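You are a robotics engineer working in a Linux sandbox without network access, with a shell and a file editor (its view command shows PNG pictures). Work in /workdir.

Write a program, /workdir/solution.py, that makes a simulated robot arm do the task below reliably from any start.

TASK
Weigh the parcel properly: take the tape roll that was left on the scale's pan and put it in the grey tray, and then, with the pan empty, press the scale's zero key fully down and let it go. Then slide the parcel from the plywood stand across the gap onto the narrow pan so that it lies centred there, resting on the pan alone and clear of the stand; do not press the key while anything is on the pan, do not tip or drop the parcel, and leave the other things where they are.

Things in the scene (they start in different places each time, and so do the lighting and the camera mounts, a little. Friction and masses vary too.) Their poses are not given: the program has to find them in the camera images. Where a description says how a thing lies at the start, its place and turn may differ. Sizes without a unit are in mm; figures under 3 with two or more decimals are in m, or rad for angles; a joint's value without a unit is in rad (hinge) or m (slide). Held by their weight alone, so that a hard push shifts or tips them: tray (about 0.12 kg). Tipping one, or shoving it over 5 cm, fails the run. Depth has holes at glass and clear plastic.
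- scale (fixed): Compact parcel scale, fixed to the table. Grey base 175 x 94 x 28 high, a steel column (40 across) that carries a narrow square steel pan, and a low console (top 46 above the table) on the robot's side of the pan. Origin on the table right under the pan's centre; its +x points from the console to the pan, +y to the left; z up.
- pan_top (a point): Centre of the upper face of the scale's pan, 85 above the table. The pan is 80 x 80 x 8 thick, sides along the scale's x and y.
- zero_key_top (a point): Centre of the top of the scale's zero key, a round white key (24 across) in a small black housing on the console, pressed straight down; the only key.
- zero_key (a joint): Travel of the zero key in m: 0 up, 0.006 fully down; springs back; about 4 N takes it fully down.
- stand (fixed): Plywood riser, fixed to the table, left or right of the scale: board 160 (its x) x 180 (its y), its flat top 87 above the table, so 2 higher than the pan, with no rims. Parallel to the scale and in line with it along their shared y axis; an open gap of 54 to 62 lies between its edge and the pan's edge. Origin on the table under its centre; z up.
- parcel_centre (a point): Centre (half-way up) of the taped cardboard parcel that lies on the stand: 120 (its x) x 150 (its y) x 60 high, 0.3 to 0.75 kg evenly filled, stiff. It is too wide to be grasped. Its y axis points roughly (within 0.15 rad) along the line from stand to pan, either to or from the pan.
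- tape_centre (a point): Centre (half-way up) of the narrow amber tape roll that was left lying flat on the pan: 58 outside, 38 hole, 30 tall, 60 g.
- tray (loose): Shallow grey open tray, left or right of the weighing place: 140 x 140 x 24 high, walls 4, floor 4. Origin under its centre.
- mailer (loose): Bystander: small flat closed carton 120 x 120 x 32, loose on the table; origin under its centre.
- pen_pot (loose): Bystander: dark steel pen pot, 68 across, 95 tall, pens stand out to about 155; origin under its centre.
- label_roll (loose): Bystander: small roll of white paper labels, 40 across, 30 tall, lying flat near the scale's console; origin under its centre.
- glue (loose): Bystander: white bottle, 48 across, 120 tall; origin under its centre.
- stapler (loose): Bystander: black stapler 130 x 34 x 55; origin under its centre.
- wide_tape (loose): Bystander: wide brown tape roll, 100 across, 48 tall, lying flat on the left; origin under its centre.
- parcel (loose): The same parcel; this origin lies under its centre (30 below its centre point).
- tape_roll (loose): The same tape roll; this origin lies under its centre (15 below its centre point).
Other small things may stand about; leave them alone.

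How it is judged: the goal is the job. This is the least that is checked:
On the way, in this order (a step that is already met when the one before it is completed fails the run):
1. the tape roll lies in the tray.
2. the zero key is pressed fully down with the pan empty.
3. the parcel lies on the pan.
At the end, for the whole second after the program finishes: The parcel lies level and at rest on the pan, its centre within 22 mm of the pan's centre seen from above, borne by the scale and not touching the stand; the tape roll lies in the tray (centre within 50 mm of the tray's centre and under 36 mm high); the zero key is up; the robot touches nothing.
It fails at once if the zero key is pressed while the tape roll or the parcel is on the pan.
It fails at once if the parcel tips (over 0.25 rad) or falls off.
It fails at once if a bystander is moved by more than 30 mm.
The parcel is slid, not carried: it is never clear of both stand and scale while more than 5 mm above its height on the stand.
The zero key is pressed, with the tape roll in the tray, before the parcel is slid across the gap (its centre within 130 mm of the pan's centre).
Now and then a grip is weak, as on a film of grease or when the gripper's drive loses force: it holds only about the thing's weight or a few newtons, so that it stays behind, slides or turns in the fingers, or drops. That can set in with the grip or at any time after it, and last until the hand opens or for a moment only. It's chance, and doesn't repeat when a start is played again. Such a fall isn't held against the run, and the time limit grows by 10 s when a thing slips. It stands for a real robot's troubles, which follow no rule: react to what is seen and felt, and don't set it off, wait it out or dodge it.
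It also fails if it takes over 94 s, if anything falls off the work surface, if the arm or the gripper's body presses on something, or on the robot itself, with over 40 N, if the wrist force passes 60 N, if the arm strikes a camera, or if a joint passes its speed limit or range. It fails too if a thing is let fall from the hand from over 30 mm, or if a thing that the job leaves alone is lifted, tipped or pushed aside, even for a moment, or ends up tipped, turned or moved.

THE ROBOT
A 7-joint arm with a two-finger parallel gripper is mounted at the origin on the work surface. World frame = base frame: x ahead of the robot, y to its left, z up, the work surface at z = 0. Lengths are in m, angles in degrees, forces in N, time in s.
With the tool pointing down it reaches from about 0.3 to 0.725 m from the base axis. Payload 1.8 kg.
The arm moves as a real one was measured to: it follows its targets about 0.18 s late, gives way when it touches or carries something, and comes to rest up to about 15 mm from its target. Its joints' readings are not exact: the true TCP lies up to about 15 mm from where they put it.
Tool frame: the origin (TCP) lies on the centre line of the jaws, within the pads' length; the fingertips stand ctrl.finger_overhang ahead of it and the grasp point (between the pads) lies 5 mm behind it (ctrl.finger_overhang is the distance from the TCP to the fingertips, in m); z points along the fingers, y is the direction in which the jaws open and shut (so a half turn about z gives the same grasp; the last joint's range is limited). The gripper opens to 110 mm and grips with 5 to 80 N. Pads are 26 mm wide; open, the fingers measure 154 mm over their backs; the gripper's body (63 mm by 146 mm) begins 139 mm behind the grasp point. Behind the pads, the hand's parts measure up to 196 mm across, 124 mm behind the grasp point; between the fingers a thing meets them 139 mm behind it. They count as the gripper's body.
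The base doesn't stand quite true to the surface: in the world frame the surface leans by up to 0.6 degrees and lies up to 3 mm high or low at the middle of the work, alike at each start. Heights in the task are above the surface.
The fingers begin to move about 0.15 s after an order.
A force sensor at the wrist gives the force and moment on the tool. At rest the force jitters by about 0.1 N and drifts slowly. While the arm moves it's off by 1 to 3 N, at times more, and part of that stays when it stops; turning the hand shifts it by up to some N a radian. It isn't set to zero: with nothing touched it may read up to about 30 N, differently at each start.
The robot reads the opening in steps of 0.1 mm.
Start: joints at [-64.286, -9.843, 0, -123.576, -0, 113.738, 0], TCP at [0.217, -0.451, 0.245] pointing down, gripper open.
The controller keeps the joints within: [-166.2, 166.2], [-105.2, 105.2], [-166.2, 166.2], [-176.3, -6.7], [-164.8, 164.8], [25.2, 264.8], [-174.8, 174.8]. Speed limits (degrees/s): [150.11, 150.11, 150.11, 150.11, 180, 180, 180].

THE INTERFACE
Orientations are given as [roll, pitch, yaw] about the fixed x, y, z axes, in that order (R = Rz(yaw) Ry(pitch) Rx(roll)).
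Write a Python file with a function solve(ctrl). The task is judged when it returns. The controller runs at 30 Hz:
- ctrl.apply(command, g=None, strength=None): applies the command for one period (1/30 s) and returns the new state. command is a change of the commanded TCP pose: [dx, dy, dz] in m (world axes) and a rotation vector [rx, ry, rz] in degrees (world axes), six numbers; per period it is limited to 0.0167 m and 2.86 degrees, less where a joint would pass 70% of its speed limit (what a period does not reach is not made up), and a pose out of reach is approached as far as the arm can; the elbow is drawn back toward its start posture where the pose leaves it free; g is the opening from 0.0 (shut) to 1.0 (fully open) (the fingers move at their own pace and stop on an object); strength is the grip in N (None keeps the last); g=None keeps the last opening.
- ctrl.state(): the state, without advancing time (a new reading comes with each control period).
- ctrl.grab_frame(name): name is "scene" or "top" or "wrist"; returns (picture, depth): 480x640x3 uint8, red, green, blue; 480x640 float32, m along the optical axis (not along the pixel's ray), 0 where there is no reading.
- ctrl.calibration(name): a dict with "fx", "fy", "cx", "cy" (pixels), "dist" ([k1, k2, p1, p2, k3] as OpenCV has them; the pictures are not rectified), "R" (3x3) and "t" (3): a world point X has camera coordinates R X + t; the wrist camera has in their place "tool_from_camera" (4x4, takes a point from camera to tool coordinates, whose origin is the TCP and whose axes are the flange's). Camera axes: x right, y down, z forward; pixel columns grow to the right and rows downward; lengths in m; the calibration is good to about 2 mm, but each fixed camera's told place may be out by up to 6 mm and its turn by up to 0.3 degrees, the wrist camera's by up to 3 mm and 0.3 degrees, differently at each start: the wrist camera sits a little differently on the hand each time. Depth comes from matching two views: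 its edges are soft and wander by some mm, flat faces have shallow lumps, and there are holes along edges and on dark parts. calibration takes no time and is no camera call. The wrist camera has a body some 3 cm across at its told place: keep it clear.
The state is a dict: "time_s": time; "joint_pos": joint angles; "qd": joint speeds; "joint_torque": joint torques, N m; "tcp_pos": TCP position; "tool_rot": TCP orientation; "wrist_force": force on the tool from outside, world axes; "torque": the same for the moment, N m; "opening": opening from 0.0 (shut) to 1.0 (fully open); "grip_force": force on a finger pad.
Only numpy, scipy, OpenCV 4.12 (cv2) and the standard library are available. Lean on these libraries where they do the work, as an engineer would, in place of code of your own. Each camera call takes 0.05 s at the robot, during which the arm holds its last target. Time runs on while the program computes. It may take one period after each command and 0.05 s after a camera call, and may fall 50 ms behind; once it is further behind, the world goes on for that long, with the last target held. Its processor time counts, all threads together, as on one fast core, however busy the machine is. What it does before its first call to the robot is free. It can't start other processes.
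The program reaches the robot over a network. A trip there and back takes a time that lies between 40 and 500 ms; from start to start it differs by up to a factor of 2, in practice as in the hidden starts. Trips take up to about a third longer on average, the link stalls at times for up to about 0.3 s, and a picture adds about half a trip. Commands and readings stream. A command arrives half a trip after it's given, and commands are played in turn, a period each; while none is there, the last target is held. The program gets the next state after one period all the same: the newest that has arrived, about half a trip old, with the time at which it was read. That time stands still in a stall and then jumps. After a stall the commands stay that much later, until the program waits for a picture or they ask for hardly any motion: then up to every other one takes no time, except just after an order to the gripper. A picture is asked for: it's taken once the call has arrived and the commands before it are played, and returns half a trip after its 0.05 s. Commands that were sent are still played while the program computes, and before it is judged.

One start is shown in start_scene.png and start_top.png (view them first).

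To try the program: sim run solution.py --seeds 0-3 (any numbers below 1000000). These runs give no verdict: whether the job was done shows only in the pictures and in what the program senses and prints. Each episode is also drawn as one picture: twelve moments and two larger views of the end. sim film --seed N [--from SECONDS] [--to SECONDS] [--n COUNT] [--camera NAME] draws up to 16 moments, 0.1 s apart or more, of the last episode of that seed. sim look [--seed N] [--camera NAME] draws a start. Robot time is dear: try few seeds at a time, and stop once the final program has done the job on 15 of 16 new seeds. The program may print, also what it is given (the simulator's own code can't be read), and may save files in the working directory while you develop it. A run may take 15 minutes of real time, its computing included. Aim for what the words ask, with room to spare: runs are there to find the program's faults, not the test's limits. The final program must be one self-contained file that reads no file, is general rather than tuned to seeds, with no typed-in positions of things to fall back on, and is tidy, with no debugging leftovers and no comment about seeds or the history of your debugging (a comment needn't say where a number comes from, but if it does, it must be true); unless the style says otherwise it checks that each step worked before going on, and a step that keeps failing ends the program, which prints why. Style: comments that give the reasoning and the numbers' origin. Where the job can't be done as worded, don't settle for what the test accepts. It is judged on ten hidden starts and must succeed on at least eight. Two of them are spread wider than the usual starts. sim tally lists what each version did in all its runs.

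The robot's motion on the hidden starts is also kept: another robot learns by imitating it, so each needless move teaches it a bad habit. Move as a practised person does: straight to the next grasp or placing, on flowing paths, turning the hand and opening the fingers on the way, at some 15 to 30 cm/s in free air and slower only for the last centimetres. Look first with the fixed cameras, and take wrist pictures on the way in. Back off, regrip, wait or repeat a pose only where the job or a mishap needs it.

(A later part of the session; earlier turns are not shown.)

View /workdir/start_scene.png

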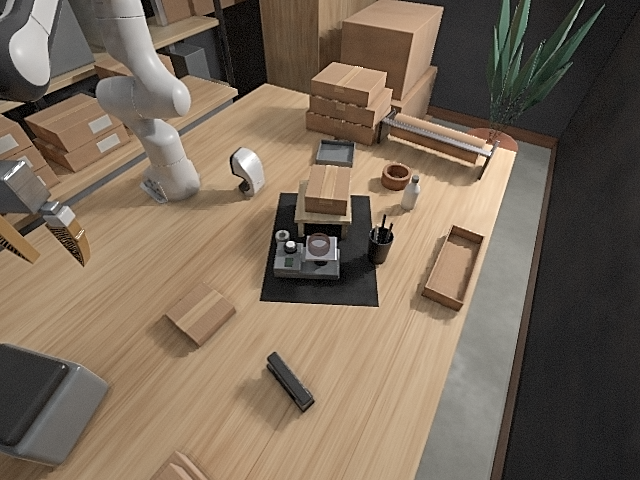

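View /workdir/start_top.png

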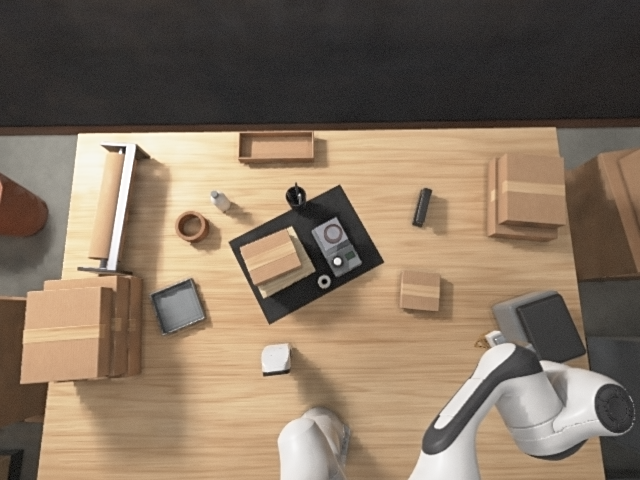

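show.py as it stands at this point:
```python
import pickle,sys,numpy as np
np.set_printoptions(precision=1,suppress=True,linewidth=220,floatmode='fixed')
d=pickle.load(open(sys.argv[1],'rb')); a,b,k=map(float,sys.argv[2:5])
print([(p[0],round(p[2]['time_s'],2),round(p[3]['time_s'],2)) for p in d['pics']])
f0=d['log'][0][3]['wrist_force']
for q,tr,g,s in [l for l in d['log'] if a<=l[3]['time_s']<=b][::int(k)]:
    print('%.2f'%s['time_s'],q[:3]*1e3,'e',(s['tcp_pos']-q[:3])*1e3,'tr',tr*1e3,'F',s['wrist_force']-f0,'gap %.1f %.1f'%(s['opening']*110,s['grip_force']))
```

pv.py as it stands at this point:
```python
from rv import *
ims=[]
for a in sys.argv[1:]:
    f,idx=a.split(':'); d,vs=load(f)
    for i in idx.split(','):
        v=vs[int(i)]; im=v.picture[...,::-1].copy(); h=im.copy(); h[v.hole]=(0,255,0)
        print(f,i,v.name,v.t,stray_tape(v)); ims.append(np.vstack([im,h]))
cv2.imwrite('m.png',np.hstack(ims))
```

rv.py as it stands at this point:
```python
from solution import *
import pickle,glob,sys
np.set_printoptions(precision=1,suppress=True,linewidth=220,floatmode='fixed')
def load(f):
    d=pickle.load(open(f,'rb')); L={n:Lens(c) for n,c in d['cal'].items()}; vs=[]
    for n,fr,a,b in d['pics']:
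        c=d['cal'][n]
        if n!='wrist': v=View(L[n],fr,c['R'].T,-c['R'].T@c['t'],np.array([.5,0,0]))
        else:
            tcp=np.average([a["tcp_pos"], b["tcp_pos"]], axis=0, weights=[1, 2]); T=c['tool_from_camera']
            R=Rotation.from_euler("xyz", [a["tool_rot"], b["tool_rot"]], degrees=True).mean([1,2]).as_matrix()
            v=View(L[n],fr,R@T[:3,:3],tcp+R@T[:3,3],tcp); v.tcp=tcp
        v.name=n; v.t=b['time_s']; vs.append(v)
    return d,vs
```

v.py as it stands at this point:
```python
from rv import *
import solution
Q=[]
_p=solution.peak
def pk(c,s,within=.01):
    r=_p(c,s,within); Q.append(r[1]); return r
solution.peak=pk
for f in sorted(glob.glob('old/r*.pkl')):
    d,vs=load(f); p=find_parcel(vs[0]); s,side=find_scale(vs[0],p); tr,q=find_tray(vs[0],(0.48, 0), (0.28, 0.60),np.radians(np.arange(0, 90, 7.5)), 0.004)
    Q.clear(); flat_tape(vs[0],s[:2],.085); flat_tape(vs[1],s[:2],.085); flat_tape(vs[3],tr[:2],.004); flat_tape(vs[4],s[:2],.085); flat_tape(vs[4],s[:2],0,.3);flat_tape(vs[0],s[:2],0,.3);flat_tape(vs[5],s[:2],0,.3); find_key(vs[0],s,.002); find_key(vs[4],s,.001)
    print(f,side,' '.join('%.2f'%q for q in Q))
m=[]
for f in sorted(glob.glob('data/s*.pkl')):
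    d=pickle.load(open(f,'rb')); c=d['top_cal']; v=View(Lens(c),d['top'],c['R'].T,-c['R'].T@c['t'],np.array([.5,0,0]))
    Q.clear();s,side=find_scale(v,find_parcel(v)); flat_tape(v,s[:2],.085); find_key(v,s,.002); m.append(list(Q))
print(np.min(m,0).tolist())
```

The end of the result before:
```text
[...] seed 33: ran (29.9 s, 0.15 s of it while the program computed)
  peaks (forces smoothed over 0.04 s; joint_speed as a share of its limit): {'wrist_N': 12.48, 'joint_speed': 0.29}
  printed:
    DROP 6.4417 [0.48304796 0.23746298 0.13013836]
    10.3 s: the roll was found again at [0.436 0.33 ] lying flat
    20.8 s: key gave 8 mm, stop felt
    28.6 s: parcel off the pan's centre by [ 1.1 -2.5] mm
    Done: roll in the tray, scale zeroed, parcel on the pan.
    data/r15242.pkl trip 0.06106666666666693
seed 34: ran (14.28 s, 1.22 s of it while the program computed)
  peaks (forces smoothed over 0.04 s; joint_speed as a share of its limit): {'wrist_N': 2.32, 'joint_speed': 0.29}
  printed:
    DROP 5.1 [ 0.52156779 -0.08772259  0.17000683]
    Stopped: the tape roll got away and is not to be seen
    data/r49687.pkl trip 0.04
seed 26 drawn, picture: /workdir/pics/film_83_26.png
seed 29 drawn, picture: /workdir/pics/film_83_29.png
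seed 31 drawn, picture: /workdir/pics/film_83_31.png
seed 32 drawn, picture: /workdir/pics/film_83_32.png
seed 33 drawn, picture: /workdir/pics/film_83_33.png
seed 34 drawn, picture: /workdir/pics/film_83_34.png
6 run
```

```bash
cd /workdir; python3 show.py data/r76981.pkl 11 26 4 | cut -c1-150| awk 'NR==1|| $1>11' ; python3 show.py data/r09148.pkl 0 0 1; python3 pv.py data/r09148.pkl:3,4 data/r49687.pkl:2,5 ; python3 -c "
import cv2;i=cv2.imread('m.png');cv2.imwrite('m.png',cv2.resize(i,None,fx=.78,fy=.78))"; sim film --seed 29 --from 19 --to 28 --n 16 --camera wrist
```

View /workdir/m.png

View /workdir/pics/film_83_34.png

```text
[('top', 0.05, 0.16), ('wrist', 3.65, 3.77), ('wrist', 9.13, 9.46), ('wrist', 10.79, 10.91), ('wrist', 14.74, 14.86), ('wrist', 16.46, 16.57), ('wrist
11.01 [590.2 257.2 129.7] e [-0.1 -2.2  5.0] tr [5.7 4.2 5.3] F [-1.9 -0.3  0.4] gap 83.9 0.0
11.14 [589.9 257.6 124.8] e [ 1.2 -2.2 11.0] tr [6.4 5.2 4.3] F [-1.8 -0.3  0.5] gap 77.2 0.0
11.28 [589.3 258.6 110.7] e [ 1.6 -3.3 23.3] tr [6.2 5.6 4.3] F [-2.2 -1.1  0.8] gap 55.6 0.0
11.41 [589.0 259.3  95.3] e [ 3.3 -3.1 30.7] tr [6.0 6.1 4.4] F [-1.6 -0.4  0.6] gap 54.0 0.0
11.54 [589.0 259.3  82.1] e [ 5.5 -1.3 29.5] tr [5.0 6.3 4.3] F [-2.0 -0.8  0.1] gap 54.0 0.0
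11.68 [589.0 259.3  70.8] e [ 6.8  0.4 24.4] tr [3.9 6.2 4.1] F [-2.0  0.6 -0.4] gap 54.0 0.0
11.81 [589.0 259.3  63.1] e [ 6.6  1.2 17.8] tr [2.6 6.0 4.1] F [-1.8  1.2 -0.2] gap 54.0 0.4
11.94 [589.0 259.3  58.5] e [ 5.6  4.3 14.1] tr [1.0 5.3 3.9] F [-2.6  0.3 -0.1] gap 54.0 0.3
12.07 [589.0 259.3  57.0] e [ 4.4  4.8 11.1] tr [-0.2  3.2  3.5] F [-2.3  1.9  1.5] gap 54.0 1.3
12.21 [589.0 259.3  56.9] e [3.9 5.3 9.3] tr [-1.0  0.9  3.2] F [-2.5  1.9  1.8] gap 54.0 1.4
12.34 [589.0 259.3  56.9] e [3.8 5.3 8.4] tr [-2.1 -1.1  0.8] F [-3.2  2.3  2.1] gap 54.0 1.8
12.47 [589.0 259.3  56.9] e [3.6 5.5 7.3] tr [-3.4 -2.9 -2.1] F [-3.1  3.0  3.1] gap 54.0 2.1
12.61 [589.0 259.3  56.9] e [3.1 6.0 5.3] tr [-4.4 -5.1 -3.6] F [-3.3  3.7  3.1] gap 53.9 2.5
12.74 [589.0 259.3  56.9] e [2.5 6.3 3.4] tr [-5.0 -7.5 -3.9] F [-3.3  4.1  3.8] gap 53.9 2.9
12.88 [589.0 259.3  56.9] e [1.7 4.8 1.7] tr [-5.7 -9.8 -4.5] F [-1.7  0.2 -0.3] gap 37.1 0.0
13.01 [589.0 259.3  57.2] e [ 1.8 -0.2  0.5] tr [ -6.0 -10.1  -4.3] F [-3.2  3.3  1.5] gap 27.7 25.0
13.14 [589.0 259.3  62.4] e [ 1.4 -0.1 -4.8] tr [ -6.6 -10.0  -4.4] F [-2.6  2.9  2.3] gap 27.7 25.0
13.28 [589.0 259.3  78.4] e [  0.8  -0.3 -20.4] tr [ -7.0 -10.0  -4.4] F [-2.9  2.4 -1.2] gap 27.7 25.0
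13.41 [589.0 259.3  99.4] e [  0.7  -1.0 -36.5] tr [-7.2 -9.9 -4.4] F [-2.0  0.9 -2.2] gap 27.7 25.0
13.54 [588.7 259.4 120.4] e [  0.1  -4.0 -42.4] tr [-7.3 -9.7 -4.4] F [-2.8  0.8 -1.6] gap 27.7 25.0
13.68 [581.6 262.2 136.3] e [  5.0  -9.4 -36.0] tr [-7.2 -9.2 -4.3] F [-3.0 -1.1 -0.0] gap 27.7 25.0
13.81 [559.0 271.1 140.9] e [ 23.3 -17.7 -18.6] tr [-6.9 -8.7 -4.3] F [-1.9 -1.4  1.3] gap 27.7 25.0
13.94 [527.9 283.3 139.6] e [ 44.6 -22.4  -3.8] tr [-6.6 -8.2 -4.0] F [ 0.1 -1.8  1.4] gap 27.7 25.0
14.07 [495.9 295.8 137.9] e [ 50.8 -21.0  -1.0] tr [-6.6 -8.1 -3.9] F [ 0.2  0.1 -1.0] gap 27.7 25.0
14.21 [464.0 308.3 136.2] e [ 48.6 -16.5  -3.1] tr [-6.6 -8.1 -3.8] F [-1.4 -1.8 -1.5] gap 27.7 25.0
14.34 [436.8 319.0 134.8] e [ 41.2 -11.6  -4.9] tr [-6.6 -8.1 -3.7] F [-1.9  0.3 -0.3] gap 27.7 25.0
14.47 [425.0 323.6 134.2] e [21.6 -4.6 -5.7] tr [-6.6 -8.2 -3.6] F [-3.7  0.9 -2.6] gap 27.7 25.0
14.61 [424.1 324.0 134.1] e [ 1.6  0.2 -5.6] tr [-6.6 -8.3 -3.4] F [-4.2  1.6 -1.8] gap 27.7 25.0
14.74 [424.1 324.0 134.1] e [-5.2 -1.1 -4.9] tr [-6.6 -8.4 -2.2] F [-2.4 -0.5 -0.1] gap 27.7 25.0
14.99 [424.1 323.9 133.4] e [-5.1 -3.4 -3.4] tr [-5.4 -8.0 -0.5] F [-2.3 -0.4 -0.5] gap 27.7 25.0
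15.12 [425.0 323.5 125.7] e [-5.4 -3.3  4.3] tr [-3.6 -6.9  0.3] F [-2.1 -0.3 -0.6] gap 27.7 25.0
15.26 [426.7 322.6 108.5] e [-5.9 -2.6 20.8] tr [-2.0 -5.7  0.4] F [-2.0 -0.5  0.2] gap 27.7 25.0
15.39 [427.8 322.1  91.9] e [-5.2 -2.6 29.8] tr [-1.2 -5.0  0.4] F [-2.4 -0.9  0.4] gap 27.7 25.0
15.53 [428.0 322.0  79.2] e [-3.9 -3.1 26.2] tr [-0.7 -4.2  0.5] F [-2.0  0.3 -0.1] gap 27.7 25.0
15.66 [428.0 322.0  69.6] e [-3.1 -3.1 18.2] tr [-0.3 -3.7  0.5] F [-2.7 -0.9 -1.1] gap 27.7 25.0
15.79 [428.0 322.0  62.7] e [-2.5 -2.6 11.7] tr [ 0.2 -3.2  0.5] F [-0.8 -0.4 -1.6] gap 27.7 25.0
15.93 [428.0 322.0  58.5] e [-1.8 -1.7  7.7] tr [ 0.8 -2.6  0.6] F [-2.3 -0.7 -1.0] gap 27.7 25.0
16.06 [428.0 322.0  57.5] e [-1.2 -1.0  4.3] tr [ 1.3 -2.1  0.7] F [-2.7 -0.2 -0.8] gap 27.7 25.0
16.19 [428.0 322.0  57.5] e [-0.9 -0.6  2.5] tr [ 1.6 -2.0  0.8] F [-2.4 -0.7 -0.9] gap 27.7 25.0
16.32 [428.0 322.0  57.5] e [-0.7 -0.5  2.5] tr [ 1.9 -1.8 -0.1] F [-2.3 -0.4  0.2] gap 34.4 0.0
16.46 [428.0 322.0  57.5] e [-0.3 -0.3  2.6] tr [ 2.1 -1.6 -1.0] F [-2.4 -0.1  0.0] gap 71.2 0.0
16.71 [428.0 322.0  58.1] e [ 0.0 -0.3  2.0] tr [ 2.2 -1.5 -1.9] F [-2.2 -0.3  0.1] gap 75.9 0.0
16.84 [428.0 322.0  65.5] e [ 0.1 -0.3 -5.4] tr [ 2.2 -1.4 -2.3] F [-2.1 -0.3  0.1] gap 61.6 0.0
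16.98 [428.0 322.0  82.5] e [  0.1  -0.2 -22.2] tr [ 2.2 -1.3 -2.3] F [-2.1 -0.3 -0.6] gap 54.5 0.0
17.11 [427.4 321.0 103.4] e [  2.1   2.0 -37.4] tr [ 2.1 -1.3 -2.3] F [-2.4 -0.3 -0.8] gap 54.0 0.0
17.24 [423.3 314.2 129.2] e [  7.1   9.1 -46.8] tr [ 2.0 -1.3 -2.3] F [ 0.1 -0.3 -0.4] gap 54.0 0.0
17.38 [415.8 301.7 160.0] e [ 13.7  18.5 -52.7] tr [ 2.0 -1.2 -2.3] F [-0.6 -0.2 -1.3] gap 54.0 0.0
17.51 [408.0 288.6 190.7] e [ 17.3  23.1 -52.6] tr [ 1.9 -1.1 -2.3] F [-1.7  0.0  0.2] gap 54.0 0.0
17.64 [402.8 280.0 210.7] e [ 15.8  20.3 -38.9] tr [ 1.9 -1.2 -2.3] F [-2.3 -1.1 -0.6] gap 54.0 0.0
17.77 [401.6 278.0 215.4] e [ 10.1  12.4 -14.5] tr [ 1.8 -1.2 -2.4] F [-2.7 -1.3  1.2] gap 54.0 0.0
17.91 [401.6 278.0 215.4] e [6.2 7.5 1.1] tr [ 1.4 -1.6 -2.6] F [-2.2 -1.2  1.0] gap 54.0 0.0
18.20 [401.6 278.0 215.4] e [ 2.6  4.7 -0.4] tr [ 0.0 -3.4 -3.6] F [-2.8 -0.7 -0.7] gap 54.0 0.0
18.33 [401.9 278.7 213.7] e [ 1.2  3.3 -0.1] tr [-0.3 -4.6 -2.7] F [-2.4 -0.3 -0.6] gap 54.6 0.0
18.47 [403.3 281.3 206.6] e [-0.2 -0.3  6.4] tr [-0.7 -5.7 -2.8] F [-2.1  0.3  0.2] gap 80.7 0.0
18.60 [405.4 285.4 195.8] e [-3.0 -6.4 14.6] tr [-0.9 -6.1 -3.1] F [-1.9 -0.7  1.5] gap 83.8 0.0
18.73 [407.5 289.6 184.6] e [ -4.3 -10.6  18.7] tr [-0.8 -5.8 -2.9] F [-1.6 -1.1  0.6] gap 83.9 0.0
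18.87 [409.7 293.8 173.4] e [ -4.5 -12.1  18.7] tr [-0.7 -4.8 -2.6] F [-1.1 -0.7  1.5] gap 83.9 0.0
19.00 [411.8 298.0 162.2] e [ -4.6 -11.5  17.6] tr [-0.5 -3.6 -2.2] F [-2.6 -0.3 -0.6] gap 83.9 0.0
19.13 [414.0 302.2 150.9] e [ -4.8 -10.2  16.8] tr [-0.2 -2.8 -1.7] F [-0.9  0.3 -0.1] gap 83.9 0.0
19.27 [416.1 306.5 139.7] e [-5.2 -9.3 16.6] tr [ 0.1 -2.1 -1.4] F [-1.7  0.6  0.4] gap 83.9 0.0
19.40 [418.2 310.7 128.5] e [-5.6 -9.2 16.7] tr [ 0.6 -1.5 -1.0] F [-1.4  0.8 -0.1] gap 83.9 0.0
19.53 [420.2 314.6 118.2] e [-5.7 -9.4 15.9] tr [ 1.3 -0.8 -0.7] F [-1.5 -0.2  0.0] gap 83.9 0.0
19.67 [421.3 316.7 112.6] e [-5.0 -8.5 10.5] tr [ 1.9  0.1 -0.3] F [-0.7 -0.3  1.1] gap 83.9 0.0
19.80 [421.4 317.0 111.7] e [-4.2 -6.8  2.5] tr [2.8 1.5 0.1] F [-1.2  0.6 -0.9] gap 83.9 0.0
20.05 [421.5 317.0 111.7] e [-2.9 -3.6 -0.7] tr [4.0 3.3 0.7] F [-0.9 -0.1 -0.6] gap 83.9 0.0
20.18 [421.5 317.4 108.7] e [-1.7 -2.5  3.8] tr [4.3 3.5 0.2] F [-1.0  0.8  0.1] gap 83.9 0.0
20.32 [421.9 319.2  96.5] e [-2.0 -3.7 15.5] tr [4.8 4.0 0.1] F [-1.2 -0.1  0.3] gap 83.9 0.0
20.45 [422.1 320.6  80.5] e [-1.8 -3.0 25.5] tr [5.2 4.4 0.2] F [-0.4 -0.7  1.6] gap 83.9 0.0
20.58 [422.2 320.9  66.9] e [-0.6 -0.0 25.9] tr [5.5 4.4 0.1] F [ 0.7 -0.5 -0.1] gap 83.9 0.0
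20.72 [422.2 320.9  54.9] e [ 0.4  2.1 21.6] tr [5.4 4.0 0.1] F [-0.9 -0.6 -0.5] gap 83.9 0.0
20.85 [422.2 320.9  46.3] e [ 1.3  3.2 15.4] tr [5.3 3.5 0.0] F [-0.6  0.9 -0.3] gap 83.9 0.0
20.98 [422.2 320.9  40.9] e [2.0 3.8 9.9] tr [ 4.9  2.7 -0.1] F [-1.1  0.8 -0.3] gap 83.9 0.0
21.12 [422.2 320.9  38.7] e [2.5 4.1 5.6] tr [ 4.2  1.4 -0.2] F [-1.0  0.2  0.0] gap 83.9 0.0
21.25 [422.2 320.9  38.5] e [2.9 3.8 2.8] tr [ 3.2 -0.0 -0.3] F [-0.6  0.8 -0.4] gap 83.9 0.0
21.38 [422.2 320.9  38.5] e [2.9 3.0 2.0] tr [ 2.2 -1.2 -0.6] F [-0.7  0.3 -0.4] gap 83.9 0.0
21.52 [422.2 320.9  38.5] e [2.6 2.2 1.3] tr [ 1.2 -2.2 -1.3] F [-0.7  0.2 -0.3] gap 83.9 0.0
21.65 [422.2 320.9  38.5] e [1.9 1.3 0.1] tr [ 0.3 -2.9 -1.7] F [-0.2  1.0  3.0] gap 55.7 29.1
21.78 [422.2 320.9  39.2] e [ 2.1  1.5 -0.5] tr [-0.4 -3.3 -1.7] F [-0.9  0.3  2.4] gap 55.9 25.0
21.92 [422.2 320.9  46.5] e [ 2.1  1.5 -7.8] tr [-1.1 -3.8 -1.7] F [-0.8  0.3  1.4] gap 55.9 25.0
22.05 [422.6 320.8  62.4] e [  2.0   1.8 -22.9] tr [-1.8 -4.3 -1.7] F [-0.9  0.6 -1.6] gap 55.9 25.0
22.18 [424.2 320.5  77.6] e [  3.4   2.6 -31.0] tr [-2.5 -4.7 -1.7] F [-0.6 -1.7 -1.9] gap 55.9 25.0
22.32 [426.7 320.0  90.3] e [  6.6   1.0 -28.9] tr [-4.2 -5.0 -1.2] F [ 1.9 -0.2 -1.1] gap 55.9 25.0
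22.45 [429.3 319.4 102.7] e [  3.7   0.4 -24.9] tr [-6.0 -4.9 -0.7] F [ 0.3 -0.2  1.3] gap 55.9 25.0
22.58 [431.3 319.1 112.1] e [ -5.1   0.4 -20.7] tr [-6.5 -4.8 -0.8] F [-1.3  0.3 -0.1] gap 55.9 25.0
22.72 [431.9 318.9 115.1] e [-14.6  -1.0 -14.6] tr [-5.1 -4.8  0.4] F [-1.9  1.6 -1.7] gap 55.9 25.0
22.85 [431.9 318.9 115.3] e [-19.0  -2.7  -8.1] tr [-1.5 -4.5  3.7] F [-2.6  0.3 -0.7] gap 55.9 25.0
23.10 [431.9 319.0 115.1] e [-9.7 -6.0 -0.1] tr [ 3.2 -3.0  4.8] F [ 0.1 -0.0  0.0] gap 55.9 25.0
23.23 [431.9 319.8 110.5] e [-5.8 -7.2  6.3] tr [ 4.3 -0.5  3.7] F [ 0.4 -0.2 -0.8] gap 55.9 25.0
23.37 [431.9 322.3  96.6] e [-4.2 -8.9 18.1] tr [5.7 1.5 3.7] F [-0.8 -0.2  0.8] gap 55.9 25.0
23.50 [431.9 324.4  80.5] e [-3.6 -9.9 26.3] tr [6.8 2.9 4.0] F [-0.8 -0.5 -0.1] gap 55.9 25.0
23.63 [431.9 324.9  67.3] e [-3.2 -7.5 25.0] tr [7.6 4.3 4.2] F [-0.5  0.1 -0.3] gap 55.9 25.0
23.77 [431.9 324.9  56.9] e [-2.9 -5.2 19.0] tr [8.1 5.1 4.3] F [ 1.0  0.3 -1.6] gap 55.9 25.0
23.90 [431.9 324.9  49.4] e [-2.2 -4.0 12.9] tr [8.6 5.9 4.4] F [ 0.3  1.1 -0.3] gap 55.9 25.0
24.03 [431.9 324.9  44.4] e [-1.2 -3.1  9.0] tr [9.1 6.8 4.5] F [-0.5 -0.5 -1.2] gap 55.9 25.0
24.17 [431.9 324.9  42.7] e [-0.4 -2.0  5.3] tr [9.3 7.7 4.7] F [ 0.5 -0.3 -0.9] gap 55.9 25.0
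24.30 [431.9 324.9  42.7] e [ 0.3 -0.8  3.0] tr [9.2 8.0 4.7] F [ 0.0  0.2 -0.9] gap 55.9 25.0
24.43 [431.9 324.9  42.7] e [1.0 0.2 3.0] tr [8.9 8.0 4.1] F [ 0.2 -0.4 -0.5] gap 56.4 12.2
24.68 [431.9 324.9  42.7] e [1.8 0.9 4.0] tr [8.5 7.8 2.9] F [-0.2 -0.3 -0.0] gap 75.8 0.0
24.82 [431.9 324.9  42.7] e [1.9 1.0 4.0] tr [7.9 7.5 1.6] F [-0.1 -0.3 -0.1] gap 76.5 0.0
24.95 [431.9 324.9  43.3] e [2.0 1.2 2.8] tr [7.2 7.1 0.2] F [ 0.2 -0.3 -0.1] gap 83.5 0.0
25.08 [431.9 324.9  50.7] e [ 1.8  1.2 -5.5] tr [ 6.5  6.7 -0.5] F [ 0.1 -0.3 -0.5] gap 83.9 0.0
25.22 [431.9 324.9  67.7] e [  2.2   1.7 -22.0] tr [ 5.9  6.3 -0.5] F [-0.0 -0.4 -0.5] gap 83.9 0.0
25.35 [431.1 325.5  88.6] e [  4.9   3.9 -37.1] tr [ 5.5  5.9 -0.5] F [ 0.4  0.4 -1.5] gap 83.9 0.0
25.48 [425.9 329.4 114.5] e [ 12.6   2.7 -46.8] tr [ 5.0  5.3 -0.4] F [ 0.7 -0.4 -1.6] gap 83.9 0.0
25.62 [416.2 336.7 145.3] e [ 17.7   0.9 -55.0] tr [ 4.8  4.7 -0.4] F [-1.5  1.1 -0.7] gap 83.9 0.0
25.75 [405.7 344.5 177.0] e [ 18.7  -0.1 -56.8] tr [ 4.8  4.3 -0.3] F [ 0.3  1.0 -1.1] gap 83.9 0.0
25.88 [396.7 351.2 204.0] e [ 19.9  -3.0 -47.0] tr [ 4.7  4.1 -0.3] F [-2.1  0.8  0.7] gap 83.9 0.0
[('top', 0.05, 0.18), ('wrist', 2.88, 3.02), ('wrist', 8.95, 9.09), ('wrist', 10.66, 10.79), ('wrist', 16.06, 16.19), ('wrist', 17.73, 17.87), ('wrist', 21.47, 21.61), ('wrist', 23.11, 23.24), ('wrist', 25.44, 25.57), ('wrist', 29.88, 30.25), ('wrist', 35.35, 35.49)]
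data/r09148.pkl 3 wrist 10.7917 Tape(xy=array([0.4, 0.1]), support=np.float64(0.0008867673575878143), rolling=np.float64(0.6122388301092512))
data/r09148.pkl 4 wrist 16.1917 Tape(xy=array([0.4, 0.1]), support=np.float64(0.0008066863403655588), rolling=None)
data/r49687.pkl 2 wrist 7.5833 None
data/r49687.pkl 5 wrist 9.6333 None
picture: /workdir/pics/part_0_29.png
```

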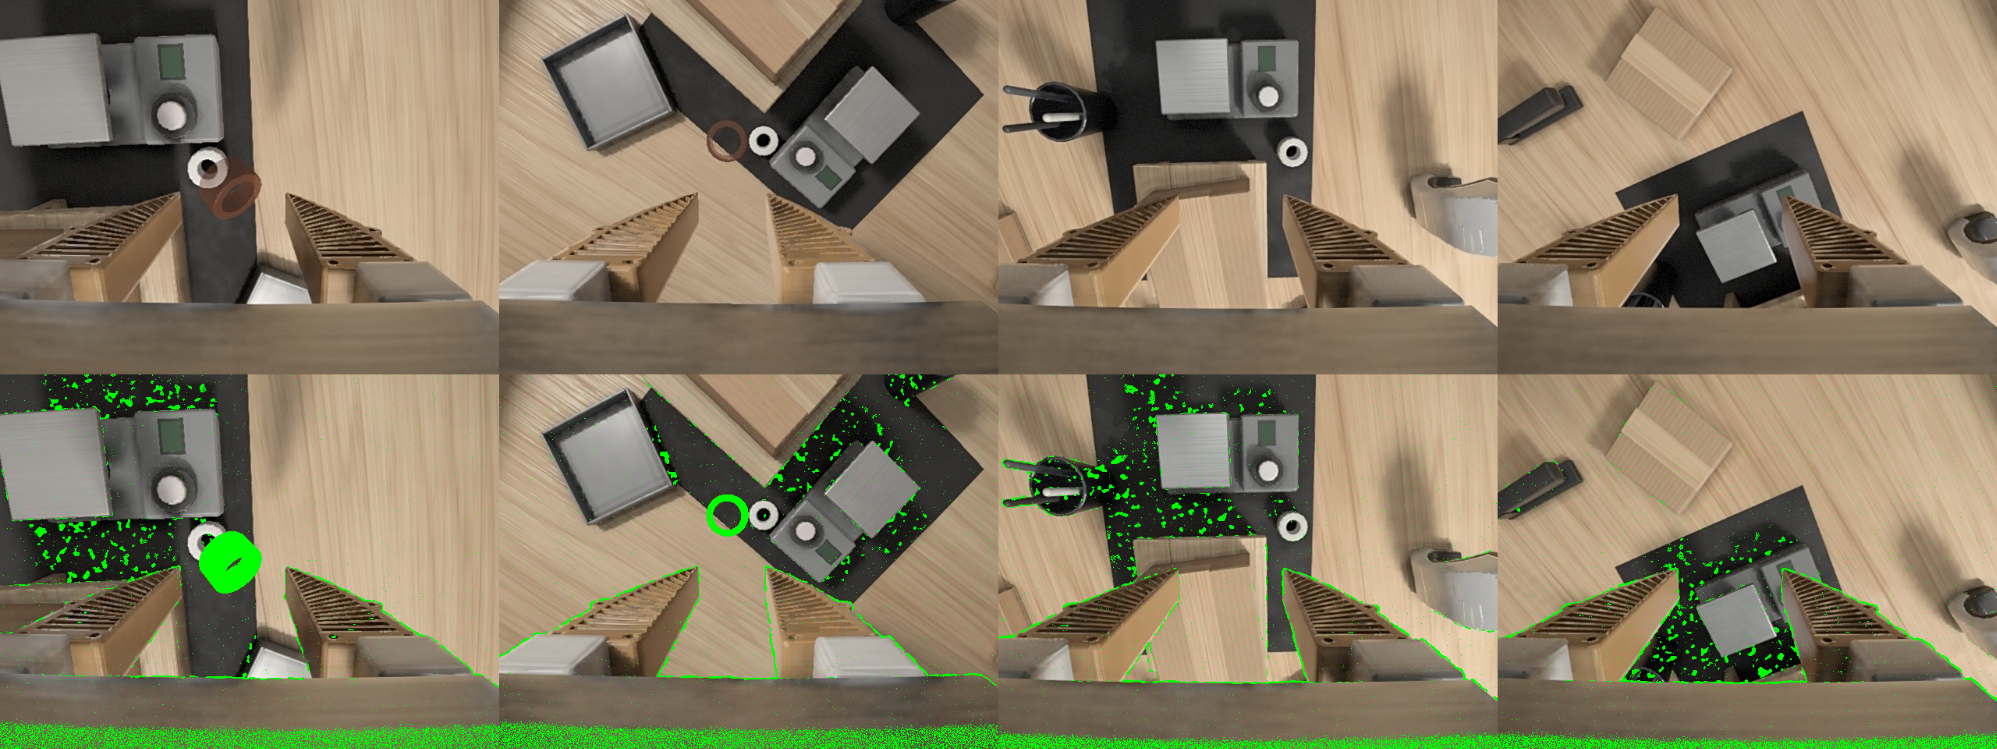

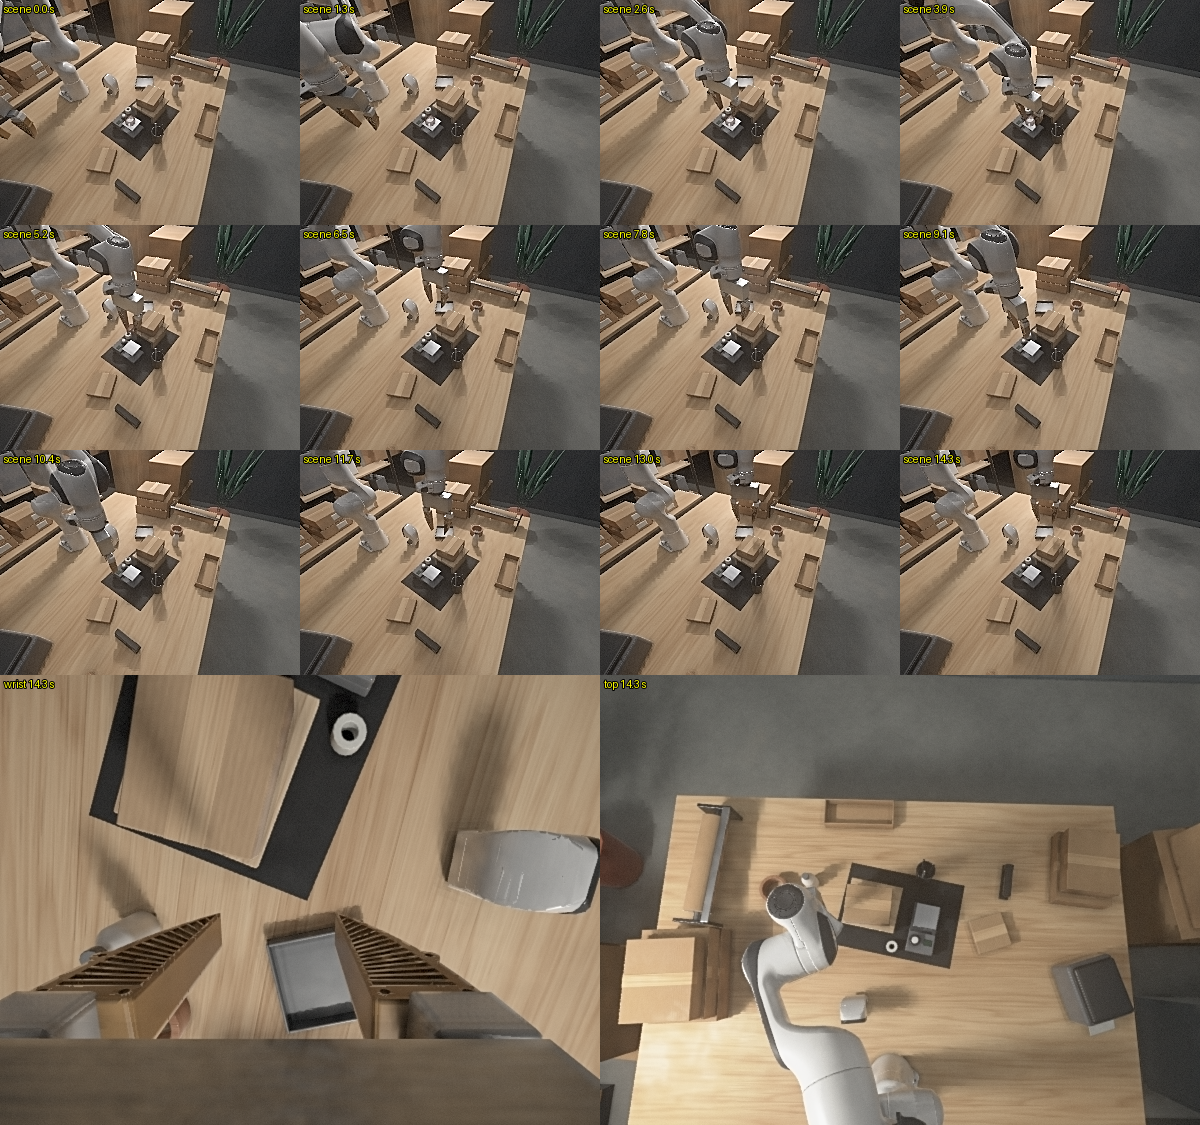

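```bash
cd /workdir; cat > v.py <<'E'
from rv import *
for f in ('76981','05613'):
    d=pickle.load(open('data/r%s.pkl'%f,'rb'))
    F=np.array([l[3]['wrist_force'] for l in d['log']]); t=np.array([l[3]['time_s'] for l in d['log']])
    n=np.linalg.norm(F-np.median(F,0),axis=1); print([(round(t[i],2),round(n[i],1)) for i in np.flatnonzero(n>8)])
    q=np.array([l[3]['joint_pos'] for l in d['log']]); print(q.min(0),q.max(0))
E
python3 v.py
```

View /workdir/pics/part_0_29.png

```text
[(np.float64(12.91), np.float64(11.3)), (np.float64(31.07), np.float64(8.8)), (np.float64(31.1), np.float64(11.9)), (np.float64(31.13), np.float64(11.8)), (np.float64(31.17), np.float64(12.1)), (np.float64(31.2), np.float64(12.2)), (np.float64(31.23), np.float64(12.4)), (np.float64(31.27), np.float64(12.6)), (np.float64(31.3), np.float64(12.7)), (np.float64(31.33), np.float64(12.9)), (np.float64(31.37), np.float64(13.0)), (np.float64(31.4), np.float64(12.3)), (np.float64(31.43), np.float64(11.0)), (np.float64(31.47), np.float64(9.2)), (np.float64(33.33), np.float64(77.2)), (np.float64(33.37), np.float64(29.4)), (np.float64(33.4), np.float64(26.4)), (np.float64(33.43), np.float64(27.6)), (np.float64(33.47), np.float64(26.3)), (np.float64(33.5), np.float64(21.3)), (np.float64(33.53), np.float64(14.9)), (np.float64(33.57), np.float64(8.3))]
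[ -64.3  -21.2  -12.7 -138.0  -49.0   81.3 -125.8] [ 56.3  57.1  20.4 -30.4  13.8 141.4 128.2]
[(np.float64(14.17), np.float64(13.3)), (np.float64(28.46), np.float64(26.4)), (np.float64(28.49), np.float64(21.8)), (np.float64(28.52), np.float64(10.0)), (np.float64(28.59), np.float64(9.5)), (np.float64(28.62), np.float64(12.6)), (np.float64(28.66), np.float64(13.4)), (np.float64(28.69), np.float64(13.5)), (np.float64(28.72), np.float64(13.4)), (np.float64(28.76), np.float64(13.2)), (np.float64(28.79), np.float64(12.2)), (np.float64(28.82), np.float64(10.5)), (np.float64(28.86), np.float64(8.9)), (np.float64(32.27), np.float64(14.9)), (np.float64(32.3), np.float64(14.8)), (np.float64(32.47), np.float64(9.7)), (np.float64(32.5), np.float64(11.6)), (np.float64(32.53), np.float64(10.3)), (np.float64(32.57), np.float64(9.4)), (np.float64(32.6), np.float64(9.2)), (np.float64(32.63), np.float64(10.3)), (np.float64(32.67), np.float64(11.6)), (np.float64(32.7), np.float64(12.0)), (np.float64(32.73), np.float64(12.1)), (np.float64(32.77), np.float64(12.4)), (np.float64(32.8), np.float64(12.8)), (np.float64(32.83), np.float64(13.3)), (np.float64(32.87), np.float64(13.9)), (np.float64(32.9), np.float64(14.3)), (np.float64(32.93), np.float64(13.5)), (np.float64(32.97), np.float64(14.2)), (np.float64(33.0), np.float64(15.0)), (np.float64(33.03), np.float64(15.3)), (np.float64(33.07), np.float64(16.3)), (np.float64(33.1), np.float64(16.0)), (np.float64(33.13), np.float64(16.9)), (np.float64(33.17), np.float64(18.2)), (np.float64(33.2), np.float64(15.6)), (np.float64(33.23), np.float64(13.1)), (np.float64(33.27), np.float64(13.6)), (np.float64(33.3), np.float64(15.8)), (np.float64(33.33), np.float64(14.3)), (np.float64(33.37), np.float64(13.7)), (np.float64(33.4), np.float64(13.0)), (np.float64(33.43), np.float64(13.4)), (np.float64(33.47), np.float64(13.2)), (np.float64(33.5), np.float64(13.9)), (np.float64(33.53), np.float64(14.2)), (np.float64(33.57), np.float64(14.1)), (np.float64(33.6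), np.float64(14.2)), (np.float64(33.63), np.float64(14.5)), (np.float64(33.67), np.float64(14.6)), (np.float64(33.7), np.float64(14.6)), (np.float64(33.73), np.float64(14.7)), (np.float64(33.77), np.float64(14.0)), (np.float64(33.8), np.float64(14.1)), (np.float64(33.83), np.float64(14.3)), (np.float64(33.87), np.float64(14.1)), (np.float64(33.9), np.float64(14.0)), (np.float64(33.93), np.float64(14.5)), (np.float64(33.97), np.float64(14.0)), (np.float64(34.0), np.float64(14.5)), (np.float64(34.03), np.float64(14.1)), (np.float64(34.07), np.float64(14.2)), (np.float64(34.1), np.float64(14.9)), (np.float64(34.13), np.float64(14.1)), (np.float64(34.17), np.float64(13.9)), (np.float64(34.2), np.float64(14.3)), (np.float64(34.23), np.float64(15.0)), (np.float64(34.27), np.float64(14.8)), (np.float64(34.3), np.float64(14.5)), (np.float64(34.33), np.float64(13.9)), (np.float64(34.37), np.float64(13.8)), (np.float64(34.4), np.float64(13.8)), (np.float64(34.43), np.float64(14.0)), (np.float64(34.47), np.float64(14.3)), (np.float64(34.5), np.float64(14.0)), (np.float64(34.53), np.float64(13.7)), (np.float64(34.57), np.float64(14.0)), (np.float64(34.6), np.float64(13.9)), (np.float64(34.63), np.float64(14.2)), (np.float64(34.67), np.float64(14.0)), (np.float64(34.7), np.float64(14.7)), (np.float64(34.73), np.float64(14.8)), (np.float64(34.77), np.float64(14.9)), (np.float64(34.8), np.float64(14.3)), (np.float64(34.83), np.float64(14.6)), (np.float64(34.87), np.float64(14.7)), (np.float64(34.9), np.float64(14.8)), (np.float64(34.93), np.float64(15.0)), (np.float64(34.97), np.float64(14.7)), (np.float64(35.0), np.float64(14.7)), (np.float64(35.03), np.float64(14.7)), (np.float64(35.07), np.float64(14.5)), (np.float64(35.1), np.float64(14.5)), (np.float64(35.13), np.float64(14.5)), (np.float64(35.17), np.float64(14.7)), (np.float64(35.2), np.float64(14.4)), (np.float64(35.23), np.float64(14.0)), (np.float64(35.27), np.float64(14.5)), (np.float64(35.3), np.float64(14.6)), (np.float64(35.33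), np.float64(14.7)), (np.float64(35.37), np.float64(14.5)), (np.float64(35.4), np.float64(14.7)), (np.float64(35.43), np.float64(14.7)), (np.float64(35.47), np.float64(14.9)), (np.float64(35.5), np.float64(15.1)), (np.float64(35.53), np.float64(14.8)), (np.float64(35.57), np.float64(14.7)), (np.float64(35.6), np.float64(15.7)), (np.float64(35.63), np.float64(15.3)), (np.float64(35.67), np.float64(14.3)), (np.float64(35.7), np.float64(14.3)), (np.float64(35.73), np.float64(15.0)), (np.float64(35.77), np.float64(15.3)), (np.float64(35.8), np.float64(14.4)), (np.float64(35.83), np.float64(14.4)), (np.float64(35.87), np.float64(14.6)), (np.float64(35.9), np.float64(14.9)), (np.float64(35.93), np.float64(14.8)), (np.float64(35.97), np.float64(14.9)), (np.float64(36.0), np.float64(14.4)), (np.float64(36.03), np.float64(14.2)), (np.float64(36.07), np.float64(14.2)), (np.float64(36.1), np.float64(14.3)), (np.float64(36.13), np.float64(14.0)), (np.float64(36.17), np.float64(13.5)), (np.float64(36.2), np.float64(12.6)), (np.float64(36.23), np.float64(11.8)), (np.float64(36.27), np.float64(10.7)), (np.float64(36.3), np.float64(9.4)), (np.float64(36.33), np.float64(8.0)), (np.float64(36.4), np.float64(8.3)), (np.float64(36.43), np.float64(8.9)), (np.float64(36.47), np.float64(8.0))]
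[ -64.3  -18.0   -7.2 -150.3  -95.8  100.0   -0.0] [ 21.5  33.5  21.9 -83.9   2.1 172.0 133.0]
```

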